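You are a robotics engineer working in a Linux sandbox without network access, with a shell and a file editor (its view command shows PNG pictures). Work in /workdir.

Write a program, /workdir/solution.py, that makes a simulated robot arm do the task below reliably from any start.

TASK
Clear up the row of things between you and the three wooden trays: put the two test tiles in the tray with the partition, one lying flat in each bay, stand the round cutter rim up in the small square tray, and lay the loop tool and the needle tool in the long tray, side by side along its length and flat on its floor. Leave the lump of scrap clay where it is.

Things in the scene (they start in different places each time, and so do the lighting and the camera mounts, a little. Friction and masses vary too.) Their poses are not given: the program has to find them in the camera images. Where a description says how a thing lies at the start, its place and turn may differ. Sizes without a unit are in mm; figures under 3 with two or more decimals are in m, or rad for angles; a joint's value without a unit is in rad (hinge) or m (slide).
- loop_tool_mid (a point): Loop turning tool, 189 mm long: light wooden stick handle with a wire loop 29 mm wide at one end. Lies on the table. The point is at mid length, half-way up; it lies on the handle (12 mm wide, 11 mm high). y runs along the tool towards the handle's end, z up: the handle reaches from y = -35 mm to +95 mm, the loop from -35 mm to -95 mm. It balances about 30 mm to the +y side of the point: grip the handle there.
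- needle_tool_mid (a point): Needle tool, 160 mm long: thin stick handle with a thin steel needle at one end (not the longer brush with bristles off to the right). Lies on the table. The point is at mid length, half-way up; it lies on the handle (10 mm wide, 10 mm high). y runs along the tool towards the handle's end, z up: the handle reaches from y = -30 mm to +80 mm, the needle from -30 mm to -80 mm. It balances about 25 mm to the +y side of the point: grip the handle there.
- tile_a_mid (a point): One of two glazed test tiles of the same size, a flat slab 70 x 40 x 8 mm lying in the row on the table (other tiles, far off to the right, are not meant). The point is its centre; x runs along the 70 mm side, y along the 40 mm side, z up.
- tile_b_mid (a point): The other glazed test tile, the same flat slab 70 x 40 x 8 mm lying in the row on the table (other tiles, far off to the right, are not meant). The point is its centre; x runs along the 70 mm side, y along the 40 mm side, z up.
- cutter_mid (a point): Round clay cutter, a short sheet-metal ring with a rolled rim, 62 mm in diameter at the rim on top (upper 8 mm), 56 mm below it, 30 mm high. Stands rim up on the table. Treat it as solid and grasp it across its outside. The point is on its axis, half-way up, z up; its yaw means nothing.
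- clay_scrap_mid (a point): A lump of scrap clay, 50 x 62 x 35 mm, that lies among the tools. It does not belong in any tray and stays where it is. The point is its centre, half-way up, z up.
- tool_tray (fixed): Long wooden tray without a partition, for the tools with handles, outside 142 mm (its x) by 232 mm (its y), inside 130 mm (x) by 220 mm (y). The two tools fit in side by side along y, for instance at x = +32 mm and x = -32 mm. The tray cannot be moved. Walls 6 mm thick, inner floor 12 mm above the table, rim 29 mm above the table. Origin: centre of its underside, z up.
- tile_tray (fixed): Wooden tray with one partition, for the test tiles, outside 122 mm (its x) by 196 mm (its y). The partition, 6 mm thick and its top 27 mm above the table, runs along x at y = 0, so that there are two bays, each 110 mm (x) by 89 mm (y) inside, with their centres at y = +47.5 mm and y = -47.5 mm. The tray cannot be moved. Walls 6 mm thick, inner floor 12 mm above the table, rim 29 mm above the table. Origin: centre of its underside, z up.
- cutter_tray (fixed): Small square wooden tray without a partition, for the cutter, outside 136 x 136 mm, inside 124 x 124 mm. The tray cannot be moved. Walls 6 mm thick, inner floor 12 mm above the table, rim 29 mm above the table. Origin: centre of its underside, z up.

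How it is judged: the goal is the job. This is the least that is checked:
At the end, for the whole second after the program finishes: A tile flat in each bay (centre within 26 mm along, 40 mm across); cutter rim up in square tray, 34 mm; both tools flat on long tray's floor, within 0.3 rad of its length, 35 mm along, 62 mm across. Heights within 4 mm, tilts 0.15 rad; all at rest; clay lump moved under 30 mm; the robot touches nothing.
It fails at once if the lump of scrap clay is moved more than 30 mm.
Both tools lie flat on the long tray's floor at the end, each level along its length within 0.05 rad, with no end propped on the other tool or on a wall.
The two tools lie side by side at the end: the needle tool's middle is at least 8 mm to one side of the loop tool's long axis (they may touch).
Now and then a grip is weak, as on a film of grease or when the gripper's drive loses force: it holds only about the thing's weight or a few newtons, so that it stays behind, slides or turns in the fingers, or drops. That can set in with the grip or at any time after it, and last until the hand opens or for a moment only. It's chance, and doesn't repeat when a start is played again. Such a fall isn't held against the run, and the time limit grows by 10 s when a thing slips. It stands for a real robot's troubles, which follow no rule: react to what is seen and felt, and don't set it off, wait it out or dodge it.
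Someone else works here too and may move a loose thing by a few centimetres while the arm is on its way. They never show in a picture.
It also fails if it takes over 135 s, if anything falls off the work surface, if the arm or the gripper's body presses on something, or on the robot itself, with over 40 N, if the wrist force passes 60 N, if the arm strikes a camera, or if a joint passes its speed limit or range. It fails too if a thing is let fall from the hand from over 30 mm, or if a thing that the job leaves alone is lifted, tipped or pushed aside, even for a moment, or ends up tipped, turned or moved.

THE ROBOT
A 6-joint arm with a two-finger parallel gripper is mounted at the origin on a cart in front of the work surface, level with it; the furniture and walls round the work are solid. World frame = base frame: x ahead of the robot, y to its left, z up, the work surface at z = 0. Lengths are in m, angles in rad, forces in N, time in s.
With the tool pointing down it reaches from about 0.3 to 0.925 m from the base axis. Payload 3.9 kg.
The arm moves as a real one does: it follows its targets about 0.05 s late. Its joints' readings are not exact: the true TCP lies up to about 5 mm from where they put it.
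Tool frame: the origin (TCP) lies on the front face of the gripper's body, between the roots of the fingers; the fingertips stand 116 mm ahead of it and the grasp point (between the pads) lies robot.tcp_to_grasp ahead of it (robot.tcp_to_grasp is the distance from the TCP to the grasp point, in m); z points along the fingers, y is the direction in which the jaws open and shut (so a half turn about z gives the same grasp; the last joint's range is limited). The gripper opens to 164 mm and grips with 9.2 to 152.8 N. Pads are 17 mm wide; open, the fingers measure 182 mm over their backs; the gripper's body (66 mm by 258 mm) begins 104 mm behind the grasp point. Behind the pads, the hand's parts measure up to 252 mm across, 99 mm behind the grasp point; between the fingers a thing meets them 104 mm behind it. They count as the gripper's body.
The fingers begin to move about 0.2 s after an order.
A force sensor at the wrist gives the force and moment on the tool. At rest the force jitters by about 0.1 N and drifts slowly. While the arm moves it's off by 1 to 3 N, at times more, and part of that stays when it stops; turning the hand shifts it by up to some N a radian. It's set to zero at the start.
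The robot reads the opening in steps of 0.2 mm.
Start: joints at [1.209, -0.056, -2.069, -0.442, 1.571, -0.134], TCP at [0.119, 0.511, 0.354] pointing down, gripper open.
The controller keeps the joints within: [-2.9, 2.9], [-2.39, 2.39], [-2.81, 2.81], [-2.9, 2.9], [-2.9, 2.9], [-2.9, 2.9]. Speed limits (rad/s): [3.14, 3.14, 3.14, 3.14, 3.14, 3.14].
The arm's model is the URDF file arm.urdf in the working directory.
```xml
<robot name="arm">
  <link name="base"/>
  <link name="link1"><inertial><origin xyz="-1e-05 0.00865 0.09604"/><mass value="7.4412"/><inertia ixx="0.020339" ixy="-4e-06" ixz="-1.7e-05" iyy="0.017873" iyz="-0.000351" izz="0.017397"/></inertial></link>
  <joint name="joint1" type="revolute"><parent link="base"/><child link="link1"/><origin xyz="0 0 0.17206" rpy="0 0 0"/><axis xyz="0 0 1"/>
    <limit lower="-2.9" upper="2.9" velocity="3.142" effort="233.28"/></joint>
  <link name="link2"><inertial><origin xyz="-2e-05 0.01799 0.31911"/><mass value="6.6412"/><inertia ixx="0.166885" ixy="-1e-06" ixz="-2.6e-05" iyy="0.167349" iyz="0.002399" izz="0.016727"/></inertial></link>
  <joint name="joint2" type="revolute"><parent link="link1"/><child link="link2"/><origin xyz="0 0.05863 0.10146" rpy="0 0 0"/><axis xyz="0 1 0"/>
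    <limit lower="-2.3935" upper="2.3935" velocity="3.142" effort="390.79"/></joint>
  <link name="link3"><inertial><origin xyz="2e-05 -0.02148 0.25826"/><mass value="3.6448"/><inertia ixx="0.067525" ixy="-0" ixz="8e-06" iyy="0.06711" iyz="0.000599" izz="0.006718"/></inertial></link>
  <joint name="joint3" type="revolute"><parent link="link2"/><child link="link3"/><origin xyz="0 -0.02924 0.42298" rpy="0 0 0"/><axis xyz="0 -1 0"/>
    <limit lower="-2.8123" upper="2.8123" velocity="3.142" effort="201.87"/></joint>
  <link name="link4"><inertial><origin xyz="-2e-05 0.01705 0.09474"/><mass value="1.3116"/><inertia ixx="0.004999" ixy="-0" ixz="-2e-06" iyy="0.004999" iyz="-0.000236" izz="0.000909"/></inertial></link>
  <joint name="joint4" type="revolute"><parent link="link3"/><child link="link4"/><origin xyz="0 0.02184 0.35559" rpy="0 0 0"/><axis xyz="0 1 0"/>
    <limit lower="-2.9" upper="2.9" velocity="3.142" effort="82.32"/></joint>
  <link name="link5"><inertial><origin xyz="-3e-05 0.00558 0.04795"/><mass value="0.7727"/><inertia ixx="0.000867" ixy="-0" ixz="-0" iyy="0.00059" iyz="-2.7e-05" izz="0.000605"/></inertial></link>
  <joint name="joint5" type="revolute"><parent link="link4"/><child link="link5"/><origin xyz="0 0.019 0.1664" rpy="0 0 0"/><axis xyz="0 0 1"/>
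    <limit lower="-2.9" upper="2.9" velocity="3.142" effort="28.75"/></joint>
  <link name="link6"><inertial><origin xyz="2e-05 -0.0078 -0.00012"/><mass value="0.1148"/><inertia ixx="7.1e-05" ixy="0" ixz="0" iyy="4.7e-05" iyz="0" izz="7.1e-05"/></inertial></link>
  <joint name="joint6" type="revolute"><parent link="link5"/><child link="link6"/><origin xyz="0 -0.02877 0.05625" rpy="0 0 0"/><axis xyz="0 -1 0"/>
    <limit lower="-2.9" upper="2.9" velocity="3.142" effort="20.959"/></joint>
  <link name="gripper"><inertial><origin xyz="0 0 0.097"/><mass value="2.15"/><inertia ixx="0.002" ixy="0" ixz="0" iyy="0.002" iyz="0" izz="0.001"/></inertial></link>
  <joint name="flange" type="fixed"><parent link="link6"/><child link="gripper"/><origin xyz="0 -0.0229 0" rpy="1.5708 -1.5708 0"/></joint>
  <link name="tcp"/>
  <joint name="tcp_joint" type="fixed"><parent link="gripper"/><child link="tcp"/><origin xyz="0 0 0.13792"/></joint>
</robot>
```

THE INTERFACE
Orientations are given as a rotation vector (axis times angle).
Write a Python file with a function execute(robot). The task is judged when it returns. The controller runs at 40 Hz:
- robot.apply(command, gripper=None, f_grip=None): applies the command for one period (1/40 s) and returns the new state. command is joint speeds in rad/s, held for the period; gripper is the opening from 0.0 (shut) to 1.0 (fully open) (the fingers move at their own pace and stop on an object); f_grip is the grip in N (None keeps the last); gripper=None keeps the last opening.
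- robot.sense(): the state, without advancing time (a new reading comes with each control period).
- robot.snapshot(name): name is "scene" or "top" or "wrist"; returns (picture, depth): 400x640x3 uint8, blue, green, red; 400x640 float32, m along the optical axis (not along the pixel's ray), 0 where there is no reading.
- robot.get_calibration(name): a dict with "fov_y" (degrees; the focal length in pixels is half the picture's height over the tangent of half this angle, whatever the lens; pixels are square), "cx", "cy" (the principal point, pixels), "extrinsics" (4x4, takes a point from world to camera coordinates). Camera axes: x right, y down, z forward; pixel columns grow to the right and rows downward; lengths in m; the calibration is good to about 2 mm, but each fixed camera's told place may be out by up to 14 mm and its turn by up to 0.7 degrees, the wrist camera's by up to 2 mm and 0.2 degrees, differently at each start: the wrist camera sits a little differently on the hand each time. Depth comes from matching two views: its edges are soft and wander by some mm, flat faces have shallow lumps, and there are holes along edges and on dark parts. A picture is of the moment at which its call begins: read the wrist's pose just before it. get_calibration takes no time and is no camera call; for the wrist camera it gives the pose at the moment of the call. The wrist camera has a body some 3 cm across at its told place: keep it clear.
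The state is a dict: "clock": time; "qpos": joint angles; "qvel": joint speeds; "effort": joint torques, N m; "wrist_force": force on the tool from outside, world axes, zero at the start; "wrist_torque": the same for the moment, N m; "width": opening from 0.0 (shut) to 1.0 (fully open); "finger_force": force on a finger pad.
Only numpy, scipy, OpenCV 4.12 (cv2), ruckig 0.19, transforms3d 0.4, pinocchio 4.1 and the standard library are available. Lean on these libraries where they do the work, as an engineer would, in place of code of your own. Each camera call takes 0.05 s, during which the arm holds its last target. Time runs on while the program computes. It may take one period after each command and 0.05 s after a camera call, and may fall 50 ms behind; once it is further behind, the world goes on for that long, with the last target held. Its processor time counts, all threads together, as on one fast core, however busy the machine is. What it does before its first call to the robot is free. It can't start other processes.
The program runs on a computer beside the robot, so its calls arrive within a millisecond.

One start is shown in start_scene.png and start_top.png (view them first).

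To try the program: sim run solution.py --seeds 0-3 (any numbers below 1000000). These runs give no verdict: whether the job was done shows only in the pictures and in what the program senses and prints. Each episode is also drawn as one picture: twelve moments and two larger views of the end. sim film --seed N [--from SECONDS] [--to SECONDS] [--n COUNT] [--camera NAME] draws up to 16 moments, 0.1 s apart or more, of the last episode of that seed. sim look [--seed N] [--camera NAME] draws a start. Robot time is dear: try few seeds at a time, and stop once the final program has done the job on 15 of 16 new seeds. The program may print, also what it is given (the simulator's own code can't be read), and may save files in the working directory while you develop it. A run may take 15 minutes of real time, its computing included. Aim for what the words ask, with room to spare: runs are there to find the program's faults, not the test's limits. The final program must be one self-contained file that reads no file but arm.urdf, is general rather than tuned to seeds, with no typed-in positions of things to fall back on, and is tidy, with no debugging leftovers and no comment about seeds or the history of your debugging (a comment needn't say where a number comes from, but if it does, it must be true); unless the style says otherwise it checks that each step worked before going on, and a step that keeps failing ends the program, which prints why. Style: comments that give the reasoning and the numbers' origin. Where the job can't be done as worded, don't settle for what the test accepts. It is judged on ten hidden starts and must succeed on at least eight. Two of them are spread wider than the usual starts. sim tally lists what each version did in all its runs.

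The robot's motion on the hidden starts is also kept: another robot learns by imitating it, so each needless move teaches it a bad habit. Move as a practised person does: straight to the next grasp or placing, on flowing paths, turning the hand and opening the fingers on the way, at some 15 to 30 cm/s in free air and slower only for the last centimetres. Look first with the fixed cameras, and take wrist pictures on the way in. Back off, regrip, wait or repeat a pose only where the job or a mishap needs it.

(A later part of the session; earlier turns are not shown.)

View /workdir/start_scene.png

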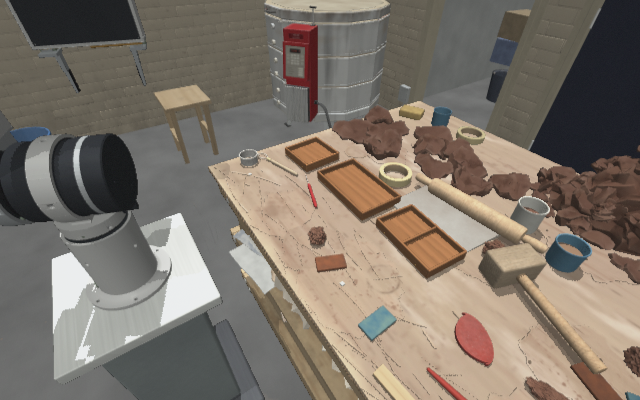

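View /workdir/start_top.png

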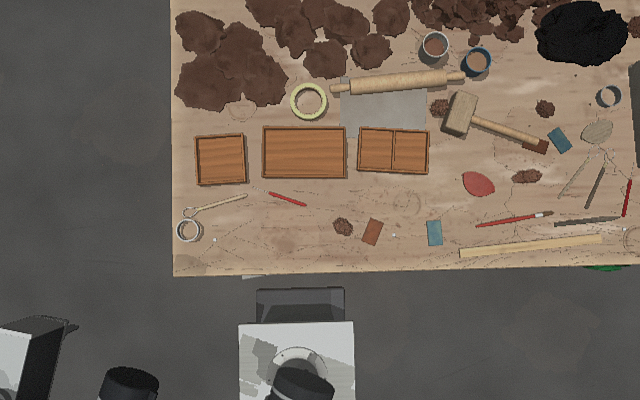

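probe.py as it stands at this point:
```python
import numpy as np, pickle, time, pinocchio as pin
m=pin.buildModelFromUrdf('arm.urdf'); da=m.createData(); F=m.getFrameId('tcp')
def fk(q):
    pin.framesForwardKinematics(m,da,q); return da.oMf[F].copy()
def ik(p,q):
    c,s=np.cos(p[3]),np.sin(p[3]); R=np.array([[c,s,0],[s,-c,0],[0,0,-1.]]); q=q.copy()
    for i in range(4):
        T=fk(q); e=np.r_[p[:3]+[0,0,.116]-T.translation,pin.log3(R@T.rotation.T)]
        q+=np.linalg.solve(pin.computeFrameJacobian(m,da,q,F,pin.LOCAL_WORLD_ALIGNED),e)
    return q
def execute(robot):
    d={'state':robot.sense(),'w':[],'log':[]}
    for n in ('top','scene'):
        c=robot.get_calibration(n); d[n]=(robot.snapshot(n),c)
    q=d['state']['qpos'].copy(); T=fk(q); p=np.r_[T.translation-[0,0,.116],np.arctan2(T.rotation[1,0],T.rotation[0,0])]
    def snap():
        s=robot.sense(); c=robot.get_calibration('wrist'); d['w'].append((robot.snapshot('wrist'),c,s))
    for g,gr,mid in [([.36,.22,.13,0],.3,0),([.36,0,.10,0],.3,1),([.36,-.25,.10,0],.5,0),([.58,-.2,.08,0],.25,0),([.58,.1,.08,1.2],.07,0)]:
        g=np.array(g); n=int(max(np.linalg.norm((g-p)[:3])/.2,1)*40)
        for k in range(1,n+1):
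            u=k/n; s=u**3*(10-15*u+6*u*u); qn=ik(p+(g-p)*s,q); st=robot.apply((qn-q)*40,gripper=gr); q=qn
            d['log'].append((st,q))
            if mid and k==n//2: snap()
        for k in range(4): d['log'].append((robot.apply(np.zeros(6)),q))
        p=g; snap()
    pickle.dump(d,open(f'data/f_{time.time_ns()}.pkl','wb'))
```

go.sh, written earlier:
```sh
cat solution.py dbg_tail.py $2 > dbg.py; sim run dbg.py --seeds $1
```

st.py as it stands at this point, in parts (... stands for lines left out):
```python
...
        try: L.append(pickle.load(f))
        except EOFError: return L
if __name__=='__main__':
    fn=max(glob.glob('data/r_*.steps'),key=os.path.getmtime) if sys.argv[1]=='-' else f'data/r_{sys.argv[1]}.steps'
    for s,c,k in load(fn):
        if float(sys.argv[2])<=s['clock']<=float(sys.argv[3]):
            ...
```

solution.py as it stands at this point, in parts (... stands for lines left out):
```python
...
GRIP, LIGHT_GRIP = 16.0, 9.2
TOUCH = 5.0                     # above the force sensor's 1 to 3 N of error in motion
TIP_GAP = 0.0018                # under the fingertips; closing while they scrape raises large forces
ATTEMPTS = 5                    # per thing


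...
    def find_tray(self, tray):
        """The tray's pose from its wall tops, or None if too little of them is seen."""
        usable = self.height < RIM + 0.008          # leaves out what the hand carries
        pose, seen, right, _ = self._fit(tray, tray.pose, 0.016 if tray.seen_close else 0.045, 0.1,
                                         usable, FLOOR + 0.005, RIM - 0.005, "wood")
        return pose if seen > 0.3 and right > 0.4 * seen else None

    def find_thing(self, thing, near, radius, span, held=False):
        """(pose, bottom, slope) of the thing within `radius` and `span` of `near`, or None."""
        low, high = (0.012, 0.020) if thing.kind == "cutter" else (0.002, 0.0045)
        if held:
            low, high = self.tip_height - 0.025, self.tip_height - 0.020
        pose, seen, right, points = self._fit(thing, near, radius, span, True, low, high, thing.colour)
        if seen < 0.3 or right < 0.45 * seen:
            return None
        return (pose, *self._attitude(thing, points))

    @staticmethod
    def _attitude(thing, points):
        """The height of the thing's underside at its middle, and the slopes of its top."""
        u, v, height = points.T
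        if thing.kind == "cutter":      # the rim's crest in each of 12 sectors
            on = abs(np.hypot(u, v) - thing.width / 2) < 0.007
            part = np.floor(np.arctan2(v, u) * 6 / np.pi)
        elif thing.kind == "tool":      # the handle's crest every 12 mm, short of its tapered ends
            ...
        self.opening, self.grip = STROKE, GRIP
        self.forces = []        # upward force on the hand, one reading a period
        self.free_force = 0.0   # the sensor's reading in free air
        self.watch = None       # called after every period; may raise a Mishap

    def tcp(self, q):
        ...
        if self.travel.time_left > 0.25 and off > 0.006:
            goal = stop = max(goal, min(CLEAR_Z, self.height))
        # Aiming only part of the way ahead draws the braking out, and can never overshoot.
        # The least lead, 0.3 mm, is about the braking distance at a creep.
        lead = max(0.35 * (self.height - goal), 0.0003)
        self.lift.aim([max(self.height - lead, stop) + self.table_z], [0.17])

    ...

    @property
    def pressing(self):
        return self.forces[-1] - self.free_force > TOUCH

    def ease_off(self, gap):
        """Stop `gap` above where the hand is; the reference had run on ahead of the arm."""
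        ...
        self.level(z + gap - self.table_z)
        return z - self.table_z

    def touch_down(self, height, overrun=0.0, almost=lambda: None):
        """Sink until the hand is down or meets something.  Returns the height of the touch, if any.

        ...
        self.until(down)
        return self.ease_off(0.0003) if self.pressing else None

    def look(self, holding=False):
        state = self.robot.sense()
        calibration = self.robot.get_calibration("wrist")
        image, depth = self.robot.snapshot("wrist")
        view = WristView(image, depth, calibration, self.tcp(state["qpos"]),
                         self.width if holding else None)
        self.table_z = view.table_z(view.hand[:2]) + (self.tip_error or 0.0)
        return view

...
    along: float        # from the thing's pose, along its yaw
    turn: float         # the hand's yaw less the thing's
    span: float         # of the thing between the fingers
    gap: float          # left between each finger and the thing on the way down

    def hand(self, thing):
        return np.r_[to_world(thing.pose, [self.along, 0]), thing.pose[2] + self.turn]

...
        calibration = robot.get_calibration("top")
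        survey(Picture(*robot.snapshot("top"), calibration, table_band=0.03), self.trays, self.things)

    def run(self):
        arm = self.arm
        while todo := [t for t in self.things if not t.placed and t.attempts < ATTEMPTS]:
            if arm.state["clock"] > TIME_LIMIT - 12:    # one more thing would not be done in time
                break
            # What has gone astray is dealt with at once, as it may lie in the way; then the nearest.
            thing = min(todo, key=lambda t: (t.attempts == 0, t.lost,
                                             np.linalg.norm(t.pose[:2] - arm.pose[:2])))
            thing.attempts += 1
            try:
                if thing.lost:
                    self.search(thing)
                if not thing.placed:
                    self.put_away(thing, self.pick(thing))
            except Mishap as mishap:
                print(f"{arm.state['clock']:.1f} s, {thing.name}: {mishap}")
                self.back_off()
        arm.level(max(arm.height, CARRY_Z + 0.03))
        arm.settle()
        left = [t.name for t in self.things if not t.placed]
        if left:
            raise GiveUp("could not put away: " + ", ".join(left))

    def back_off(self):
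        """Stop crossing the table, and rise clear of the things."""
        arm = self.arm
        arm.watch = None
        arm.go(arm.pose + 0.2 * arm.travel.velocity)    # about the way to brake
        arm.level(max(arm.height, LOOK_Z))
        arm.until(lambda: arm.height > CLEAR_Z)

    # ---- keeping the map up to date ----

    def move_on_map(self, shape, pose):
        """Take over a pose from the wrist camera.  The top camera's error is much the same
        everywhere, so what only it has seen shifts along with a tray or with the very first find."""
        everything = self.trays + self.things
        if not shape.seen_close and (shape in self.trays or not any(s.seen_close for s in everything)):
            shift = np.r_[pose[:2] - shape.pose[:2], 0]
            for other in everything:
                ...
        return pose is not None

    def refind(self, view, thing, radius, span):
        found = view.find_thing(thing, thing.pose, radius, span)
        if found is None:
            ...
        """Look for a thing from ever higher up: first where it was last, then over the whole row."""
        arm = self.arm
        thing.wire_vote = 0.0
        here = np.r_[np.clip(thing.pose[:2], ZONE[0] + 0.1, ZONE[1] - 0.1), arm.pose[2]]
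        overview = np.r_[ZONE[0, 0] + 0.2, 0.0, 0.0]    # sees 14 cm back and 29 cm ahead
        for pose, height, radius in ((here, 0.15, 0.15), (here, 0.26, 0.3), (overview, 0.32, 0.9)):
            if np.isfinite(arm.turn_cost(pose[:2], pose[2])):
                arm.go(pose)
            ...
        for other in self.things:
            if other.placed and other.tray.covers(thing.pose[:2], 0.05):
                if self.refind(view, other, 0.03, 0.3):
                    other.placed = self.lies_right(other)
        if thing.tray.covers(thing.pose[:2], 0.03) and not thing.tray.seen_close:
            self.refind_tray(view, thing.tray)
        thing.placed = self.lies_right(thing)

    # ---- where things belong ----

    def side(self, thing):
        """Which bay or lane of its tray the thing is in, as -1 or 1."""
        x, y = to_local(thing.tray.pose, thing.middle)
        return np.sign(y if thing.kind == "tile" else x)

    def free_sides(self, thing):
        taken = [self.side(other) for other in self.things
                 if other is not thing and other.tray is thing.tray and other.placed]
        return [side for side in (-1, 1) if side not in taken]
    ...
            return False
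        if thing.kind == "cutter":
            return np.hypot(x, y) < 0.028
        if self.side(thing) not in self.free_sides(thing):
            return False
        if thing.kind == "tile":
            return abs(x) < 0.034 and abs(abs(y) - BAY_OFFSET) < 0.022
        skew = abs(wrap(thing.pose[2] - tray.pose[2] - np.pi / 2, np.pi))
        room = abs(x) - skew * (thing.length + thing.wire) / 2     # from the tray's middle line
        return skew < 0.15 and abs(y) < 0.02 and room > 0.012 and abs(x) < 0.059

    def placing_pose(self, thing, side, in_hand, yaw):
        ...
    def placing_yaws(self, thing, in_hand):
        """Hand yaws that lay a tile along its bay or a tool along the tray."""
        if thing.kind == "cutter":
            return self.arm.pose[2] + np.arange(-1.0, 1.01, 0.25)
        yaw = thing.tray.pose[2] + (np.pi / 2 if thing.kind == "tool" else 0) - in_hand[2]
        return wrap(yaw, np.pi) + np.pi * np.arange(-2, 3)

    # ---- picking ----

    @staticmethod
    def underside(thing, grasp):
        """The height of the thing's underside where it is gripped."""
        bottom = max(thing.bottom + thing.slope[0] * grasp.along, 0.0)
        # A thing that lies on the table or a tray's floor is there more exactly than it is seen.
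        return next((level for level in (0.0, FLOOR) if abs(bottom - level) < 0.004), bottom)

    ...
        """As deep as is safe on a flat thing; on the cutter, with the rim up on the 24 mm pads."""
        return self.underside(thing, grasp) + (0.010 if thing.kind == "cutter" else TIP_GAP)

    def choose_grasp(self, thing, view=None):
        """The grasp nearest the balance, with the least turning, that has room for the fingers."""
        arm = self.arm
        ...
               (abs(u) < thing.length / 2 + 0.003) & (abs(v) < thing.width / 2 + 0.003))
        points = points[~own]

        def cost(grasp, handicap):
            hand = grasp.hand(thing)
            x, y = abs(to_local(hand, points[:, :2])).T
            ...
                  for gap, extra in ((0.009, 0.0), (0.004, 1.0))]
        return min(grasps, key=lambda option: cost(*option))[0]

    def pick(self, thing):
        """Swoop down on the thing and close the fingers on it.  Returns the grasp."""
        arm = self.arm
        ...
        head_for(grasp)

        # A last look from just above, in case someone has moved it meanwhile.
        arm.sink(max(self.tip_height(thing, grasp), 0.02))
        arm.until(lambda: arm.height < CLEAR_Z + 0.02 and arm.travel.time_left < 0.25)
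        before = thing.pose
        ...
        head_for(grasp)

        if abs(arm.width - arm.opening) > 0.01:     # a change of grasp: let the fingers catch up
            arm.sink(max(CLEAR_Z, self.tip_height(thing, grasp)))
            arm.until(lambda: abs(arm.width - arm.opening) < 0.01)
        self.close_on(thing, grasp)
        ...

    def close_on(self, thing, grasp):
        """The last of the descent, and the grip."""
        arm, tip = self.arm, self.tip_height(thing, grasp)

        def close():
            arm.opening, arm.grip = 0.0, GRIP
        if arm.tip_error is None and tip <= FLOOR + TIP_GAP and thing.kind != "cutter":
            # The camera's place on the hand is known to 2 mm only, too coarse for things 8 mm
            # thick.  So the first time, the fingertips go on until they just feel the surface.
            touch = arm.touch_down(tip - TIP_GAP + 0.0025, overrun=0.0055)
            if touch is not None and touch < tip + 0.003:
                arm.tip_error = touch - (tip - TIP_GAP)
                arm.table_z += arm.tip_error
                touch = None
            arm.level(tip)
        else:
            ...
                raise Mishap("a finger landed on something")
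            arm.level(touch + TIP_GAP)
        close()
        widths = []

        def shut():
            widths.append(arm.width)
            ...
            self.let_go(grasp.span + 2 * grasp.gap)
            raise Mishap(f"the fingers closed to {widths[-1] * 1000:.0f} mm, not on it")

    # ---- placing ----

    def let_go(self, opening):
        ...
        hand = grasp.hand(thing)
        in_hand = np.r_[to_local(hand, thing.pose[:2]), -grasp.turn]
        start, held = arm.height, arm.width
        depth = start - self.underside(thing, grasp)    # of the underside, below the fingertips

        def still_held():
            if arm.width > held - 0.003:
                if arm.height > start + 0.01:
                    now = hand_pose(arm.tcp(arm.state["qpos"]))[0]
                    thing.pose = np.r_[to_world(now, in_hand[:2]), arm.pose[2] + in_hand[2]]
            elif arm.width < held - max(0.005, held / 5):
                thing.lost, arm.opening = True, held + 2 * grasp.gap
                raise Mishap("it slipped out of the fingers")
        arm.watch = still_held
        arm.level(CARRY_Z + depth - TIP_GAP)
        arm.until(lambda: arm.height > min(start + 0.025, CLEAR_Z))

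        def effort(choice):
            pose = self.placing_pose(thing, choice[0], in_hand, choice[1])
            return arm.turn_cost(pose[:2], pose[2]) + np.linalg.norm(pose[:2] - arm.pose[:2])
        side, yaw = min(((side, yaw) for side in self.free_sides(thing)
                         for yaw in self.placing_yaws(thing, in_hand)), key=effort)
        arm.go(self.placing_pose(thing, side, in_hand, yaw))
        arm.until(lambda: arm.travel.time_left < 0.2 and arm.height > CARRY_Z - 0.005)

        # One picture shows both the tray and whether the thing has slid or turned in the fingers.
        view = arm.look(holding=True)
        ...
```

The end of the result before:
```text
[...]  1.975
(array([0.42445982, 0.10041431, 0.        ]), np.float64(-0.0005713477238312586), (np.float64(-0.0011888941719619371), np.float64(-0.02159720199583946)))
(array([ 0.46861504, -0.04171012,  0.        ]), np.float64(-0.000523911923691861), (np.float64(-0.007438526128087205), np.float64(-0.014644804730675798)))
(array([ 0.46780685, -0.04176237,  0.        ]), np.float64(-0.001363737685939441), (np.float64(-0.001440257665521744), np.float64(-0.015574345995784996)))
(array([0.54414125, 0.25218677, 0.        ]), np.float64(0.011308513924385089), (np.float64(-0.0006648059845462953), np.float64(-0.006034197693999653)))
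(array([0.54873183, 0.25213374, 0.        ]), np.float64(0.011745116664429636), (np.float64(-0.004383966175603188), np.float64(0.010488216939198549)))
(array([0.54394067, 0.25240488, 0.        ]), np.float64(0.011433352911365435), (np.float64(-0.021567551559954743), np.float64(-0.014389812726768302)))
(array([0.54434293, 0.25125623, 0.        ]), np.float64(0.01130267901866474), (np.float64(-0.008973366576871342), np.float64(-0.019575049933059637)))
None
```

```bash
cd /workdir; python3 - <<'E'
s=open('solution.py').read()
s=s.replace("lead = max(0.35 * (self.height - goal), 0.0003)","lead = 0.0004 + 0.42 * max(self.height - goal, 0.0)").replace("The least lead, 0.3 mm, is about the braking distance at a creep.","The least lead, 0.4 mm, gives a creep of about 8 mm/s.")
open('solution.py','w').write(s)
import numpy as np, solution as S
class R:
    q=np.array([1.209,-0.056,-2.069,-0.442,1.571,-0.134])
    def sense(s): return dict(qpos=s.q,wrist_force=np.zeros(3),width=1,clock=0)
    def apply(s,c,**k): s.q=s.q+c/40; return s.sense()
for h0,g,ov,d in ((.068,.0138,0,.0),(.12,.0025,.0055,0)):
    a=S.Arm(R()); a.level(h0); a.settle(); a.go(a.pose+[d,0,0]); a.sink(g,ov)
    for i in range(80):
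        a.step(); print('%.1f/%.0f'%(a.height*1e3,a.lift.velocity[0]*1e3),end=' ')
        if a.height<g-ov+1e-4: break
    print('\n',i/40)
E
rm data/r_4[12]*; bash go.sh 6-9;  grep -h "touch_down" data/r_*.txt | grep -v None;  grep -h "lies_right" data/r_*.txt
```

```text
68.0/-3 67.8/-10 67.4/-23 66.7/-40 65.4/-62 63.6/-80 61.4/-95 58.9/-106 56.2/-113 53.3/-117 50.3/-119 47.4/-118 44.4/-115 41.6/-111 38.9/-106 36.3/-100 33.9/-94 31.6/-88 29.5/-81 27.5/-75 25.8/-68 24.1/-62 22.7/-56 21.3/-51 20.1/-45 19.1/-40 18.1/-36 17.3/-32 16.5/-28 15.9/-24 15.3/-21 14.8/-18 14.4/-15 14.1/-12 13.9/-6 
 0.85
120.0/-3 119.8/-10 119.4/-23 118.7/-40 117.4/-62 115.5/-88 113.0/-112 109.9/-134 106.4/-150 102.5/-162 98.3/-168 94.1/-170 89.8/-170 85.6/-170 81.3/-170 77.1/-170 72.8/-170 68.6/-170 64.3/-170 60.1/-168 55.9/-165 51.8/-161 47.9/-155 44.1/-149 40.4/-142 37.0/-135 33.7/-127 30.6/-119 27.7/-111 25.1/-104 22.6/-96 20.3/-89 18.1/-82 16.2/-75 14.4/-68 12.8/-62 11.3/-56 10.0/-50 8.8/-45 7.7/-40 6.8/-36 5.9/-31 5.2/-27 4.5/-24 4.0/-20 3.5/-17 3.1/-15 2.8/-12 2.5/-10 2.3/-8 2.1/-7 1.9/-8 1.7/-8 1.5/-8 1.3/-8 1.1/-8 0.9/-8 0.7/-8 0.5/-8 0.3/-8 0.1/-8 -0.1/-8 -0.3/-8 -0.5/-8 -0.7/-8 -0.9/-8 -1.0/-8 -1.2/-8 -1.4/-8 -1.6/-8 -1.8/-8 -2.0/-8 -2.2/-8 -2.4/-8 -2.6/-8 -2.8/-8 -3.0/-4 
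 1.9
seed 6: ran (33.87 s, 0.42 s of it while the program computed)
  peaks (forces smoothed over 0.04 s; joint_speed as a share of its limit): {'wrist_N': 14.51, 'joint_speed': 0.58}
  printed:
    data/r_4370527434133
    All five things are in their trays.
seed 7: ran (34.73 s, 0.4 s of it while the program computed)
  peaks (forces smoothed over 0.04 s; joint_speed as a share of its limit): {'wrist_N': 13.88, 'joint_speed': 0.34}
  printed:
    data/r_4370455042331
    All five things are in their trays.
seed 8: ran (35.51 s, 0.43 s of it while the program computed)
  peaks (forces smoothed over 0.04 s; joint_speed as a share of its limit): {'wrist_N': 13.21, 'joint_speed': 0.49}; upsets: ['tile_a was moved 16 mm at 2.0 s']
  printed:
    data/r_4370615379056
    All five things are in their trays.
seed 9: ran (33.37 s, 0.42 s of it while the program computed)
  peaks (forces smoothed over 0.04 s; joint_speed as a share of its limit): {'wrist_N': 16.3, 'joint_speed': 0.64}; upsets: ['tile_a was moved 22 mm at 2.1 s']
  printed:
    data/r_4370678002660
    All five things are in their trays.
seed 6 drawn, picture: /workdir/pics/film_28_6.png
seed 7 drawn, picture: /workdir/pics/film_28_7.png
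seed 8 drawn, picture: /workdir/pics/film_28_8.png
seed 9 drawn, picture: /workdir/pics/film_28_9.png
4 run
  3.95 touch_down 55ms h 2.5 touch -1.0 tz -1.2
  3.88 touch_down 42ms h 2.5 touch -0.7 tz -1.5
  4.06 touch_down 43ms h 2.5 touch -0.9 tz -1.3
 32.76 touch_down 37ms h 22.0 touch 23.2 tz -2.2
  3.94 touch_down 41ms h 2.5 touch 0.2 tz -2.5
 17.94 touch_down 35ms h 13.8 touch 15.0 tz -2.5
  8.47 lies_right 1ms blue tile True [ 0.1 47. ]
 14.15 lies_right 1ms blue tile True [ 0.5 45.9]
 14.15 lies_right 0ms brown tile True [  0.3 -48. ]
 21.48 lies_right 1ms loop tool True [-31.9  -1.9]
 26.93 lies_right 1ms cutter True [-0.4 -0.4]
 32.77 lies_right 0ms loop tool True [-32.1   0.9]
 32.77 lies_right 0ms needle tool True [31.7 -0.5]
  7.92 lies_right 0ms loop tool True [-31.    0.9]
 13.65 lies_right 0ms blue tile True [  0.1 -48.9]
 19.20 lies_right 0ms loop tool True [-30.8   1. ]
 19.20 lies_right 0ms needle tool True [33.5  0.8]
 25.43 lies_right 1ms blue tile True [  1.3 -48.5]
 25.43 lies_right 0ms brown tile True [ 0.6 46.2]
 31.93 lies_right 1ms cutter True [0.8 1. ]
  8.01 lies_right 0ms loop tool True [-30.8   0.2]
 13.76 lies_right 1ms brown tile True [ 0.  47.1]
 19.38 lies_right 0ms loop tool True [-31.5  -0.9]
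 19.38 lies_right 0ms needle tool True [32.6 -1.5]
 26.46 lies_right 0ms brown tile True [ 1.7 47.4]
 26.46 lies_right 0ms blue tile True [  0. -48.]
 33.56 lies_right 1ms cutter True [-0.4  0.7]
  7.49 lies_right 0ms needle tool True [-29.9  -3.4]
 13.27 lies_right 1ms blue tile True [ 0.  45.6]
 18.77 lies_right 1ms blue tile True [ 0.9 45. ]
 18.77 lies_right 0ms brown tile True [ -0.5 -49.4]
 24.47 lies_right 1ms cutter True [-1.8 -0.9]
 31.42 lies_right 1ms needle tool True [-29.9  -4.4]
 31.42 lies_right 1ms loop tool True [33.9  4.1]
```

View /workdir/pics/film_28_9.png

```bash
cd /workdir; cat > pl.py <<'E'
import sys,numpy as np,cv2
from st import load; from probe import fk
L=load(f'data/r_{sys.argv[1]}.steps'); t=np.array([s['clock'] for s,_,_ in L]); T=[fk(s['qpos']) for s,_,_ in L]
p=np.array([x.translation+.116*x.rotation[:,2] for x in T]); yaw=np.unwrap([np.arctan2(x.rotation[1,0],x.rotation[0,0]) for x in T])
v=np.linalg.norm(np.gradient(p,t,axis=0),axis=1)
t0,t1=(float(a) for a in sys.argv[2:4]); im=np.full((900,1800,3),255,'u1')
for k,(y,lo,hi,n) in enumerate([(v,0,.4,'speed 0-.4'),(p[:,2],0,.25,'z'),(yaw,-3.5,3.5,'yaw'),([s['width']*.164 for s,_,_ in L],0,.1,'width'),([s['wrist_force'][2] for s,_,_ in L],-10,20,'fz')]):
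    cv2.polylines(im,[np.c_[(t-t0)/(t1-t0)*1800,180*(k+1)-np.clip((np.array(y)-lo)/(hi-lo),0,1)*175].astype('i4')],False,(200,0,0),1,cv2.LINE_AA); cv2.line(im,(0,180*(k+1)),(1800,180*(k+1)),(0,0,0)); cv2.putText(im,n,(5,180*k+15),0,.5,(0,0,200))
for s in range(int(t0),int(t1)+1): cv2.putText(im,str(s),(int((s-t0)/(t1-t0)*1800),895),0,.4,(0,0,0))
cv2.imwrite('m.png',im)
E
python3 pl.py 4370678002660 0 20
```

View /workdir/m.png

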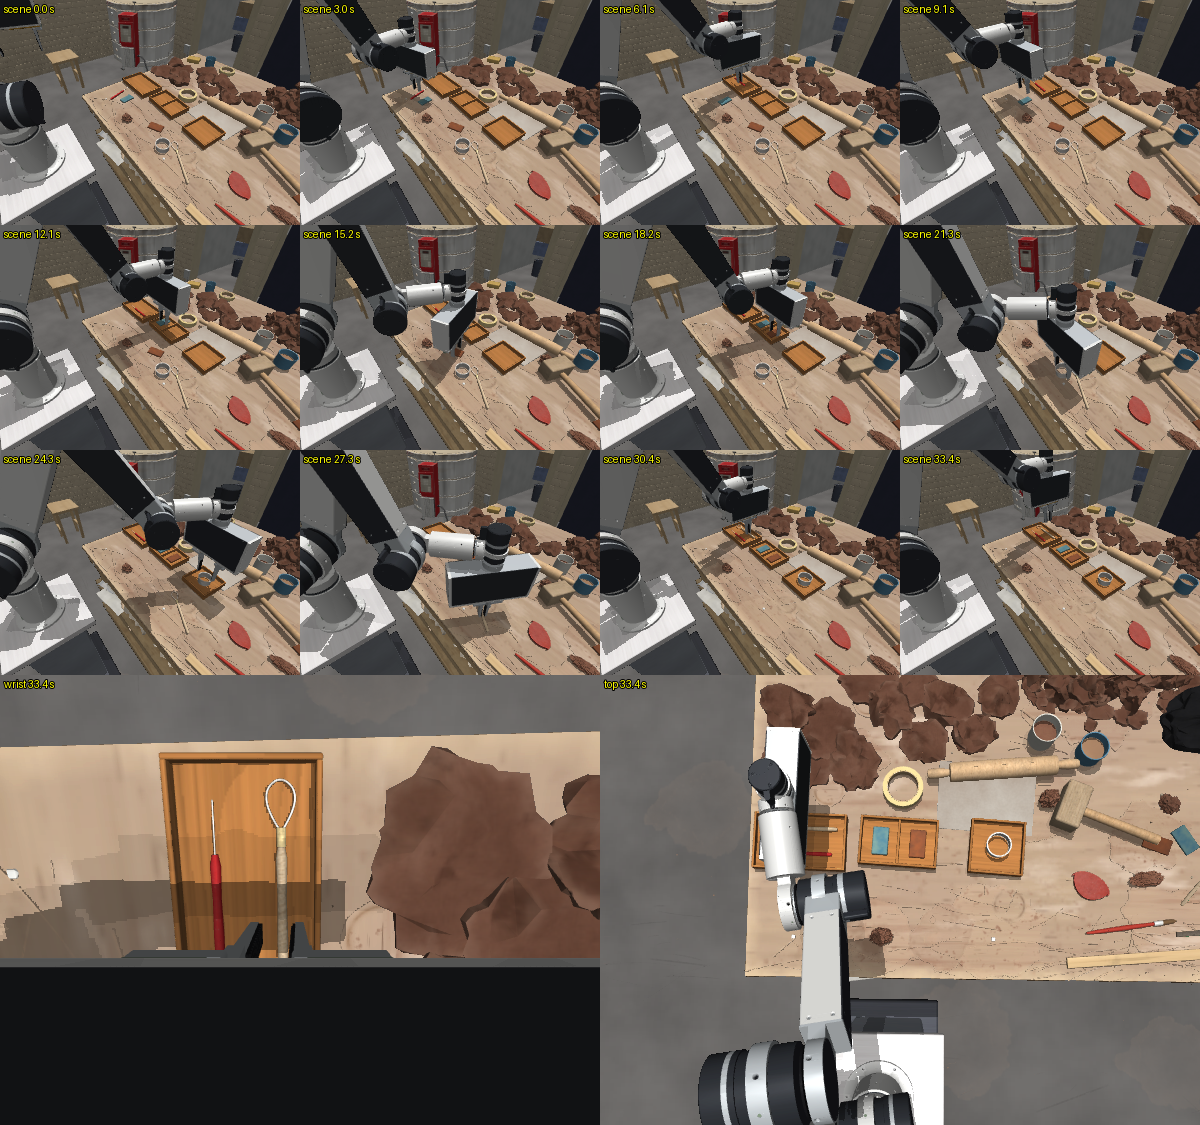

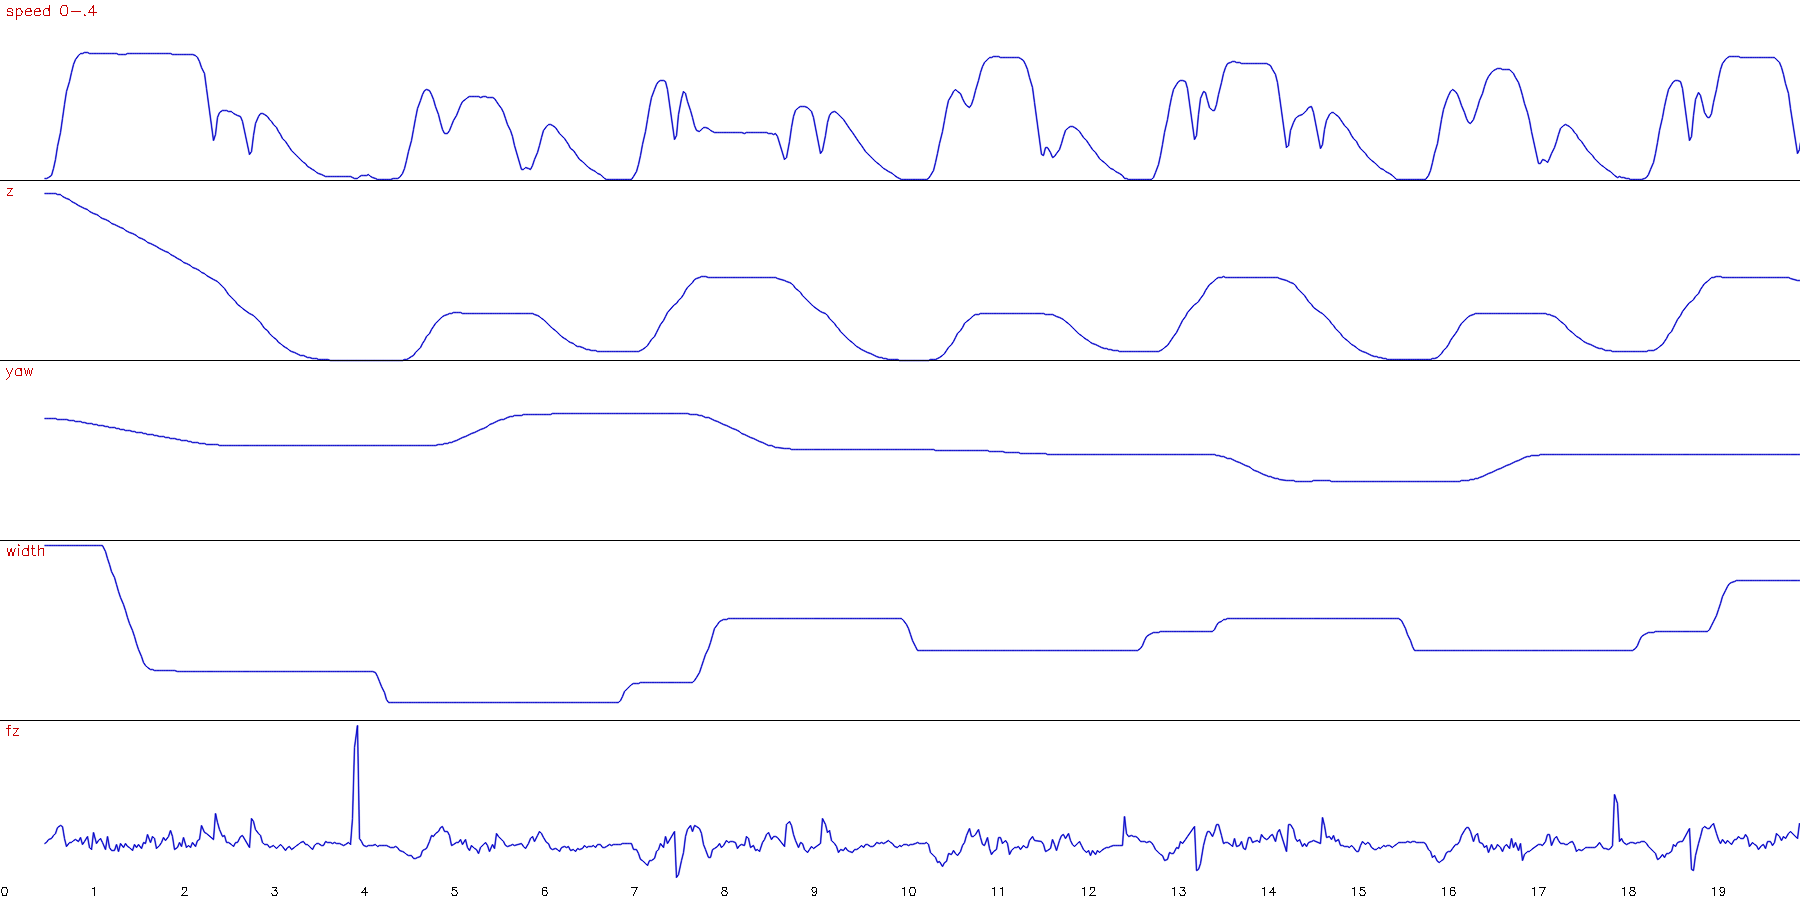

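```bash
cd /workdir; python3 - <<'E'
s=open('solution.py').read()
def rep(a,b):
    global s
    assert s.count(a)==1,a
    s=s.replace(a,b)
rep('''        return self.forces[-1] - self.free_force > TOUCH
''','''        return self.forces[-1] - self.free_force > TOUCH and self.state["clock"] > self.jolted_until
''')
rep('''        self.watch = None       # called''','''        self.jolted_until = 0.0
        self.watch = None       # called''')
rep('''        self.table_z = view.table_z(''','''        self.jolted_until = state["clock"] + 0.22   # the halt for the picture shakes the force sensor
        self.table_z = view.table_z(''')
rep('''        if seen < 0.3 or right < 0.45 * seen:
            return None
        return (pose, *self._attitude(thing, points))
''','''        if seen < 0.3 or right < 0.55 * seen:   # the mere edge of something flat scores about 0.5
            return None
        bottom, slope = self._attitude(thing, points)
        return (pose, bottom, slope) if bottom > -0.004 else None
''')
rep("0.016 if tray.seen_close else 0.045","0.016 if tray.seen_close else 0.06")
a=s.index('    def run(self)'); b=s.index('    # ---- keeping the map')
s=s[:a]+'''    def run(self):
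        arm = self.arm
        while todo := [thing for thing in self.things if not thing.placed]:
            # What has gone astray is dealt with at once, as it may lie in the way; then the nearest.
            thing = min(todo, key=lambda t: (t.attempts == 0, t.lost,
                                             np.linalg.norm(t.pose[:2] - arm.pose[:2])))
            if arm.state["clock"] > TIME_LIMIT - 8:     # a thing takes 6 or 7 s
                raise GiveUp(f"no time is left for the {thing.name}")
            thing.attempts += 1
            try:
                if thing.lost:
                    self.search(thing)
                if not thing.placed:
                    self.put_away(thing, self.pick(thing))
            except Mishap as mishap:
                print(f"{arm.state['clock']:.1f} s, {thing.name}: {mishap}")
                self.back_off()
                if thing.attempts >= ATTEMPTS:
                    raise GiveUp(f"{ATTEMPTS} attempts at the {thing.name} failed; the last: {mishap}")
        arm.settle()

    def back_off(self):
        """After a mishap: stop, and rise clear of the things with the hand empty."""
        arm = self.arm
        arm.watch = None
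        arm.go(arm.pose + 0.2 * arm.travel.velocity)    # about the way it takes to brake
        if arm.lift.velocity[0] < 0:
            arm.ease_off(0.0)   # at once: shutting fingers must not come down on what they dropped
        arm.level(max(arm.height, LOOK_Z))
        if arm.opening == 0:
            arm.wait_for_fingers()
            if arm.width > 0.004:       # caught again, askew: lay it down rather than let it fall
                arm.touch_down(FLOOR + 0.01)
                self.let_go(arm.width + 0.011)
                arm.level(LOOK_Z)
        arm.until(lambda: arm.height > CLEAR_Z)

'''+s[b:]
rep('''    def look(self, holding''','''    def wait_for_fingers(self):
        """Until they have shut as far as they can; gives way if they scrape on something."""
        widths = [self.width]

        def shut():
            widths.append(self.width)
            if self.pressing and self.lift.time_left == 0:
                self.ease_off(0.001)
            moved = widths[0] - widths[-1] > 0.003 or len(widths) * DT > 2 * FINGER_DELAY
            return moved and len(widths) > 3 and abs(widths[-1] - widths[-3]) < 0.0003
        self.until(shut)

    def look(self, holding''')
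a=s.index('        widths = []\n'); b=s.index('    # ---- placing')
s=s[:a]+'''        arm.wait_for_fingers()
        width = arm.width
        if abs(width - grasp.span) > max(0.004, grasp.span / 8):    # the cutter is 56 mm below its rim
            self.let_go(grasp.span + 2 * grasp.gap)
            raise Mishap(f"the fingers closed to {width * 1000:.0f} mm, not on it")

'''+s[b:]
rep('''        here = np.r_[np.clip(thing.pose[:2], ZONE[0] + 0.1, ZONE[1] - 0.1), arm.pose[2]]
''','''        arm.opening = thing.width + 2 * GAP
        spot = thing.pose[:2] - rotation(arm.pose[2]) @ [0.04, 0]   # the hand hides what is behind it
        here = np.r_[np.clip(spot, ZONE[0] + 0.1, ZONE[1] - 0.1), arm.pose[2]]
''')
rep("(here, 0.15, 0.15)","(here, 0.14, 0.15)")
rep("ATTEMPTS = 5 ","GAP = 0.009                     # beside a thing, per finger: three times the wrist camera's error\nATTEMPTS = 6 ")
rep("np.arange(-1.0, 1.01, 0.25)","np.arange(-1.5, 1.51, 0.25)")
rep('''    gap: float          # left between each finger and the thing on the way down
''','''    gap: float          # left between each finger and the thing on the way down
    tip: float = 0.0    # the fingertips' height
''')
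a=s.index('    @staticmethod\n    def underside'); b=s.index('    def choose_grasp')
s=s[:a]+'''    @staticmethod
    def underside(thing, along):
        """The height of the thing's underside, `along` it from its middle."""
        bottom = max(thing.bottom + thing.slope[0] * along, 0.0)
        # A thing that lies on the table or a tray's floor is there more exactly than it is seen.
        return next((level for level in (0.0, FLOOR) if abs(bottom - level) < 0.003), bottom)

'''+s[b:]
a=s.index('        def cost(grasp, handicap)'); b=s.index('    def pick(self')
s=s[:a]+'''        def rate(along, turn, span, handicap, gap):
            grasp = Grasp(along, turn, span, gap)
            hand = grasp.hand(thing)
            # If the thing leans, one finger has to reach further down: better across the slope.
            lean = max(abs(thing.slope @ rotation(turn)[:, 1]) - 0.06, 0.0)
            # As deep as is safe on a flat thing; on the cutter, with the rim up on the 24 mm pads.
            deepest = (max(self.underside(thing, along) - lean * span / 2, 0.0)
                       + (0.010 if thing.kind == "cutter" else TIP_GAP))
            # What is under the fingers or between them, with 3 mm to spare.
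            x, y = abs(to_local(hand, points[:, :2])).T
            in_way = (x < PAD / 2 + 0.003) & (y < span / 2 + gap + FINGER + 0.003)
            crowding = ramp(points[in_way, 2] - deepest, 0.001, 0.008).sum()
            # The fingers stop above anything solid; a wire looks only 3 mm high.
            solid = points[in_way & (y > span / 2 + gap - 0.001) & (points[:, 2] > deepest + 0.004), 2]
            grasp.tip = np.sort(solid)[-3] + 0.003 if len(solid) >= 3 else deepest
            return (arm.turn_cost(hand[:2], hand[2]) + handicap + 10 * lean + 0.1 * crowding
                    + 1000 * (grasp.tip - deepest) + 200 * (GAP - gap)), grasp
        return min((rate(*option, gap) for option in options for gap in (GAP, 0.004)),
                   key=lambda rated: rated[0])[1]

'''+s[b:]
rep("arm.sink(max(self.tip_height(thing, grasp), 0.02))","arm.sink(max(grasp.tip, 0.02))")
rep("arm.sink(max(CLEAR_Z, self.tip_height(thing, grasp)))","arm.sink(max(CLEAR_Z, grasp.tip))")
rep("arm, tip = self.arm, self.tip_height(thing, grasp)","arm, tip = self.arm, grasp.tip")
rep('''arm.tip_error is None and tip <= FLOOR + TIP_GAP and thing.kind != "cutter":''','''arm.tip_error is None and tip == TIP_GAP:''')
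rep('''            touch = arm.touch_down(tip - TIP_GAP + 0.0025, overrun=0.0055)
            if touch is not None and touch < tip + 0.003:
                arm.tip_error = touch - (tip - TIP_GAP)
                arm.table_z += arm.tip_error
''','''            touch = arm.touch_down(0.0025, overrun=0.0055)
            if touch is not None and touch < 0.004:
                arm.tip_error = touch
                arm.table_z += touch
''')
rep("just feel the surface","just feel the table")
rep("self.underside(thing, grasp)    #","self.underside(thing, grasp.along)    #")
a=s.index('        def still_held():'); b=s.index('        arm.watch = still_held')
s=s[:a]+'''        def still_held():
            if arm.width < held - max(0.0025, held / 14):
                thing.lost = True
                raise Mishap("it slipped out of the fingers")
            if arm.height > start + 0.01:   # so that it is looked for where it fell
                now = hand_pose(arm.tcp(arm.state["qpos"]))[0]
                thing.pose = np.r_[to_world(now, in_hand[:2]), arm.pose[2] + in_hand[2]]
'''+s[b:]
rep('''            return arm.turn_cost(pose[:2], pose[2]) + np.linalg.norm(pose[:2] - arm.pose[:2])
''','''            littered = any(other is not thing and tray.covers(other.pose[:2])
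                           and self.side(other, like=thing) == choice[0] for other in self.things)
            return (arm.turn_cost(pose[:2], pose[2]) + np.linalg.norm(pose[:2] - arm.pose[:2])
                    + 10 * littered)
''')
rep('''    def side(self, thing):
        """Which bay or lane of its tray the thing is in, as -1 or 1."""
        x, y = to_local(thing.tray.pose, thing.middle)
        return np.sign(y if thing.kind == "tile" else x)
''','''    @staticmethod
    def side(tray, thing):
        """Which bay or lane of the tray the thing is in, as -1 or 1."""
        x, y = to_local(tray.pose, thing.pose[:2])
        return np.sign(y if tray.partition else x)
''')
rep("self.side(other, like=thing)","self.side(tray, other)")
rep("[self.side(other) for other","[self.side(thing.tray, other) for other")
rep("if self.side(thing) not in","if self.side(tray, thing) not in")
rep('''        arm.until(lambda: arm.travel.time_left < 0.2 and arm.height > CARRY_Z - 0.005)
''','''        arm.until(lambda: arm.travel.time_left < 0.42 and arm.height > CARRY_Z - 0.005)
        arm.sink(FLOOR + depth)
        arm.until(lambda: arm.travel.time_left < 0.22)
''')
rep("abs(x) < 0.059","abs(x) < 0.06")
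open('solution.py','w').write(s)
E
python3 - <<'E'
import numpy as np
from st import load; from probe import fk
import re
for r,t in (('4370615379056',2.0),('4370678002660',2.1)):
    s=min(load(f'data/r_{r}.steps'),key=lambda x:abs(x[0]['clock']-t))[0]; T=fk(s['qpos']); print((T.translation+.104*T.rotation[:,2]).round(3),[l for l in open(f'data/r_{r}.txt') if 'find_thing' in l and 'blue' in l][0][:130])
E
cat > inj.py <<'E'

# test only: the first setting-down of each thing is put off target, to exercise the recovery
_pp=Job.placing_pose
_rng=np.random.default_rng()
_off={}
def _bad(self,thing,side,in_hand,yaw):
    p=_pp(self,thing,side,in_hand,yaw)
    if thing.attempts==1:
        if thing.name not in _off:
            if thing.kind=='tile': o=[_rng.choice([-1,1])*_rng.uniform(.04,.055),0,0] if _rng.random()<.6 else [0,side*_rng.uniform(.036,.045),0]
            elif thing.kind=='tool': o=[-side*.03,_rng.choice([-1,1])*_rng.uniform(0,.09),_rng.choice([-1,1])*_rng.uniform(.4,1.3)]
            else: o=[-.052,0,0]
            _off[thing.name]=np.array(o); print(thing.name,np.round(o,3))
        o=_off[thing.name]; p=p+np.r_[rotation(wrap(thing.tray.pose[2],np.pi/2))@o[:2],o[2]]
    return p
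Job.placing_pose=_bad
_td=Arm.touch_down
def _td2(self,h,*a,**k):
    if self.watch is not None and _J[0].attempts==1: h+=.018
    return _td(self,h,*a,**k)
Arm.touch_down=_td2
_J=[None]; _pa=Job.put_away
def _pa2(self,t,g): _J[0]=t; return _pa(self,t,g)
Job.put_away=_pa2
E
rm data/r_*; bash go.sh 10-12 inj.py
```

```text
[0.383 0.263 0.148]  20.73 find_thing 9ms blue tile {} tip 118 [419.2 135.7  19.3] d[ 7.1 14.   0. ] b -0.1 [ 0.003 -0.003]

[0.414 0.259 0.148]   8.69 find_thing 10ms blue tile {} tip 119 [458.8 128.4   5.7] d[-20.  -15.2  -0.7] b 0.1 [-0.002 -0.   ]

seed 10: ran (32.2 s, 0.4 s of it while the program computed)
  peaks (forces smoothed over 0.04 s; joint_speed as a share of its limit): {'wrist_N': 30.23, 'joint_speed': 0.36}
  printed:
    data/r_4543330685481
    needle tool [ 0.03  -0.062 -0.468]
    8.1 s, needle tool: it does not lie right in the tray
    brown tile [ 0.    -0.042  0.   ]
    18.4 s, brown tile: it does not lie right in the tray
    20.4 s, brown tile: the fingers closed to 46 mm, not on it
    23.0 s, brown tile: the fingers closed to 46 mm, not on it
    25.5 s, brown tile: the fingers closed to 46 mm, not on it
    28.0 s, brown tile: the fingers closed to 46 mm, not on it
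    30.6 s, brown tile: the fingers closed to 46 mm, not on it
    Stopped: 6 attempts at the brown tile failed; the last: the fingers closed to 46 mm, not on it
seed 11: ran (38.78 s, 0.38 s of it while the program computed)
  peaks (forces smoothed over 0.04 s; joint_speed as a share of its limit): {'wrist_N': 33.7, 'joint_speed': 0.59}
  printed:
    data/r_4543273819611
    blue tile [ 0.    -0.037  0.   ]
    7.3 s, blue tile: it does not lie right in the tray
    9.3 s, blue tile: a finger landed on something
    needle tool [ 0.03  -0.088 -0.703]
    18.9 s, needle tool: it does not lie right in the tray
    22.9 s, needle tool: it does not lie right in the tray
    26.6 s, needle tool: it does not lie right in the tray
    30.2 s, needle tool: it does not lie right in the tray
    33.8 s, needle tool: it does not lie right in the tray
    37.5 s, needle tool: it does not lie right in the tray
    Stopped: 6 attempts at the needle tool failed; the last: it does not lie right in the tray
seed 12: ran (16.35 s, 0.4 s of it while the program computed)
  peaks (forces smoothed over 0.04 s; joint_speed as a share of its limit): {'wrist_N': 13.75, 'joint_speed': 0.21}
  printed:
    data/r_4543248092862
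    loop tool [ 0.03  -0.055  0.484]
    8.7 s, loop tool: it does not lie right in the tray
    9.1 s, loop tool: it is not where it was
    10.5 s, loop tool: it is not where it was
    12.0 s, loop tool: it is not where it was
    13.5 s, loop tool: it is not where it was
    15.0 s, loop tool: it is not where it was
    Stopped: 6 attempts at the loop tool failed; the last: it is not where it was
seed 10 drawn, picture: /workdir/pics/film_31_10.png
seed 11 drawn, picture: /workdir/pics/film_31_11.png
seed 12 drawn, picture: /workdir/pics/film_31_12.png
3 run
```

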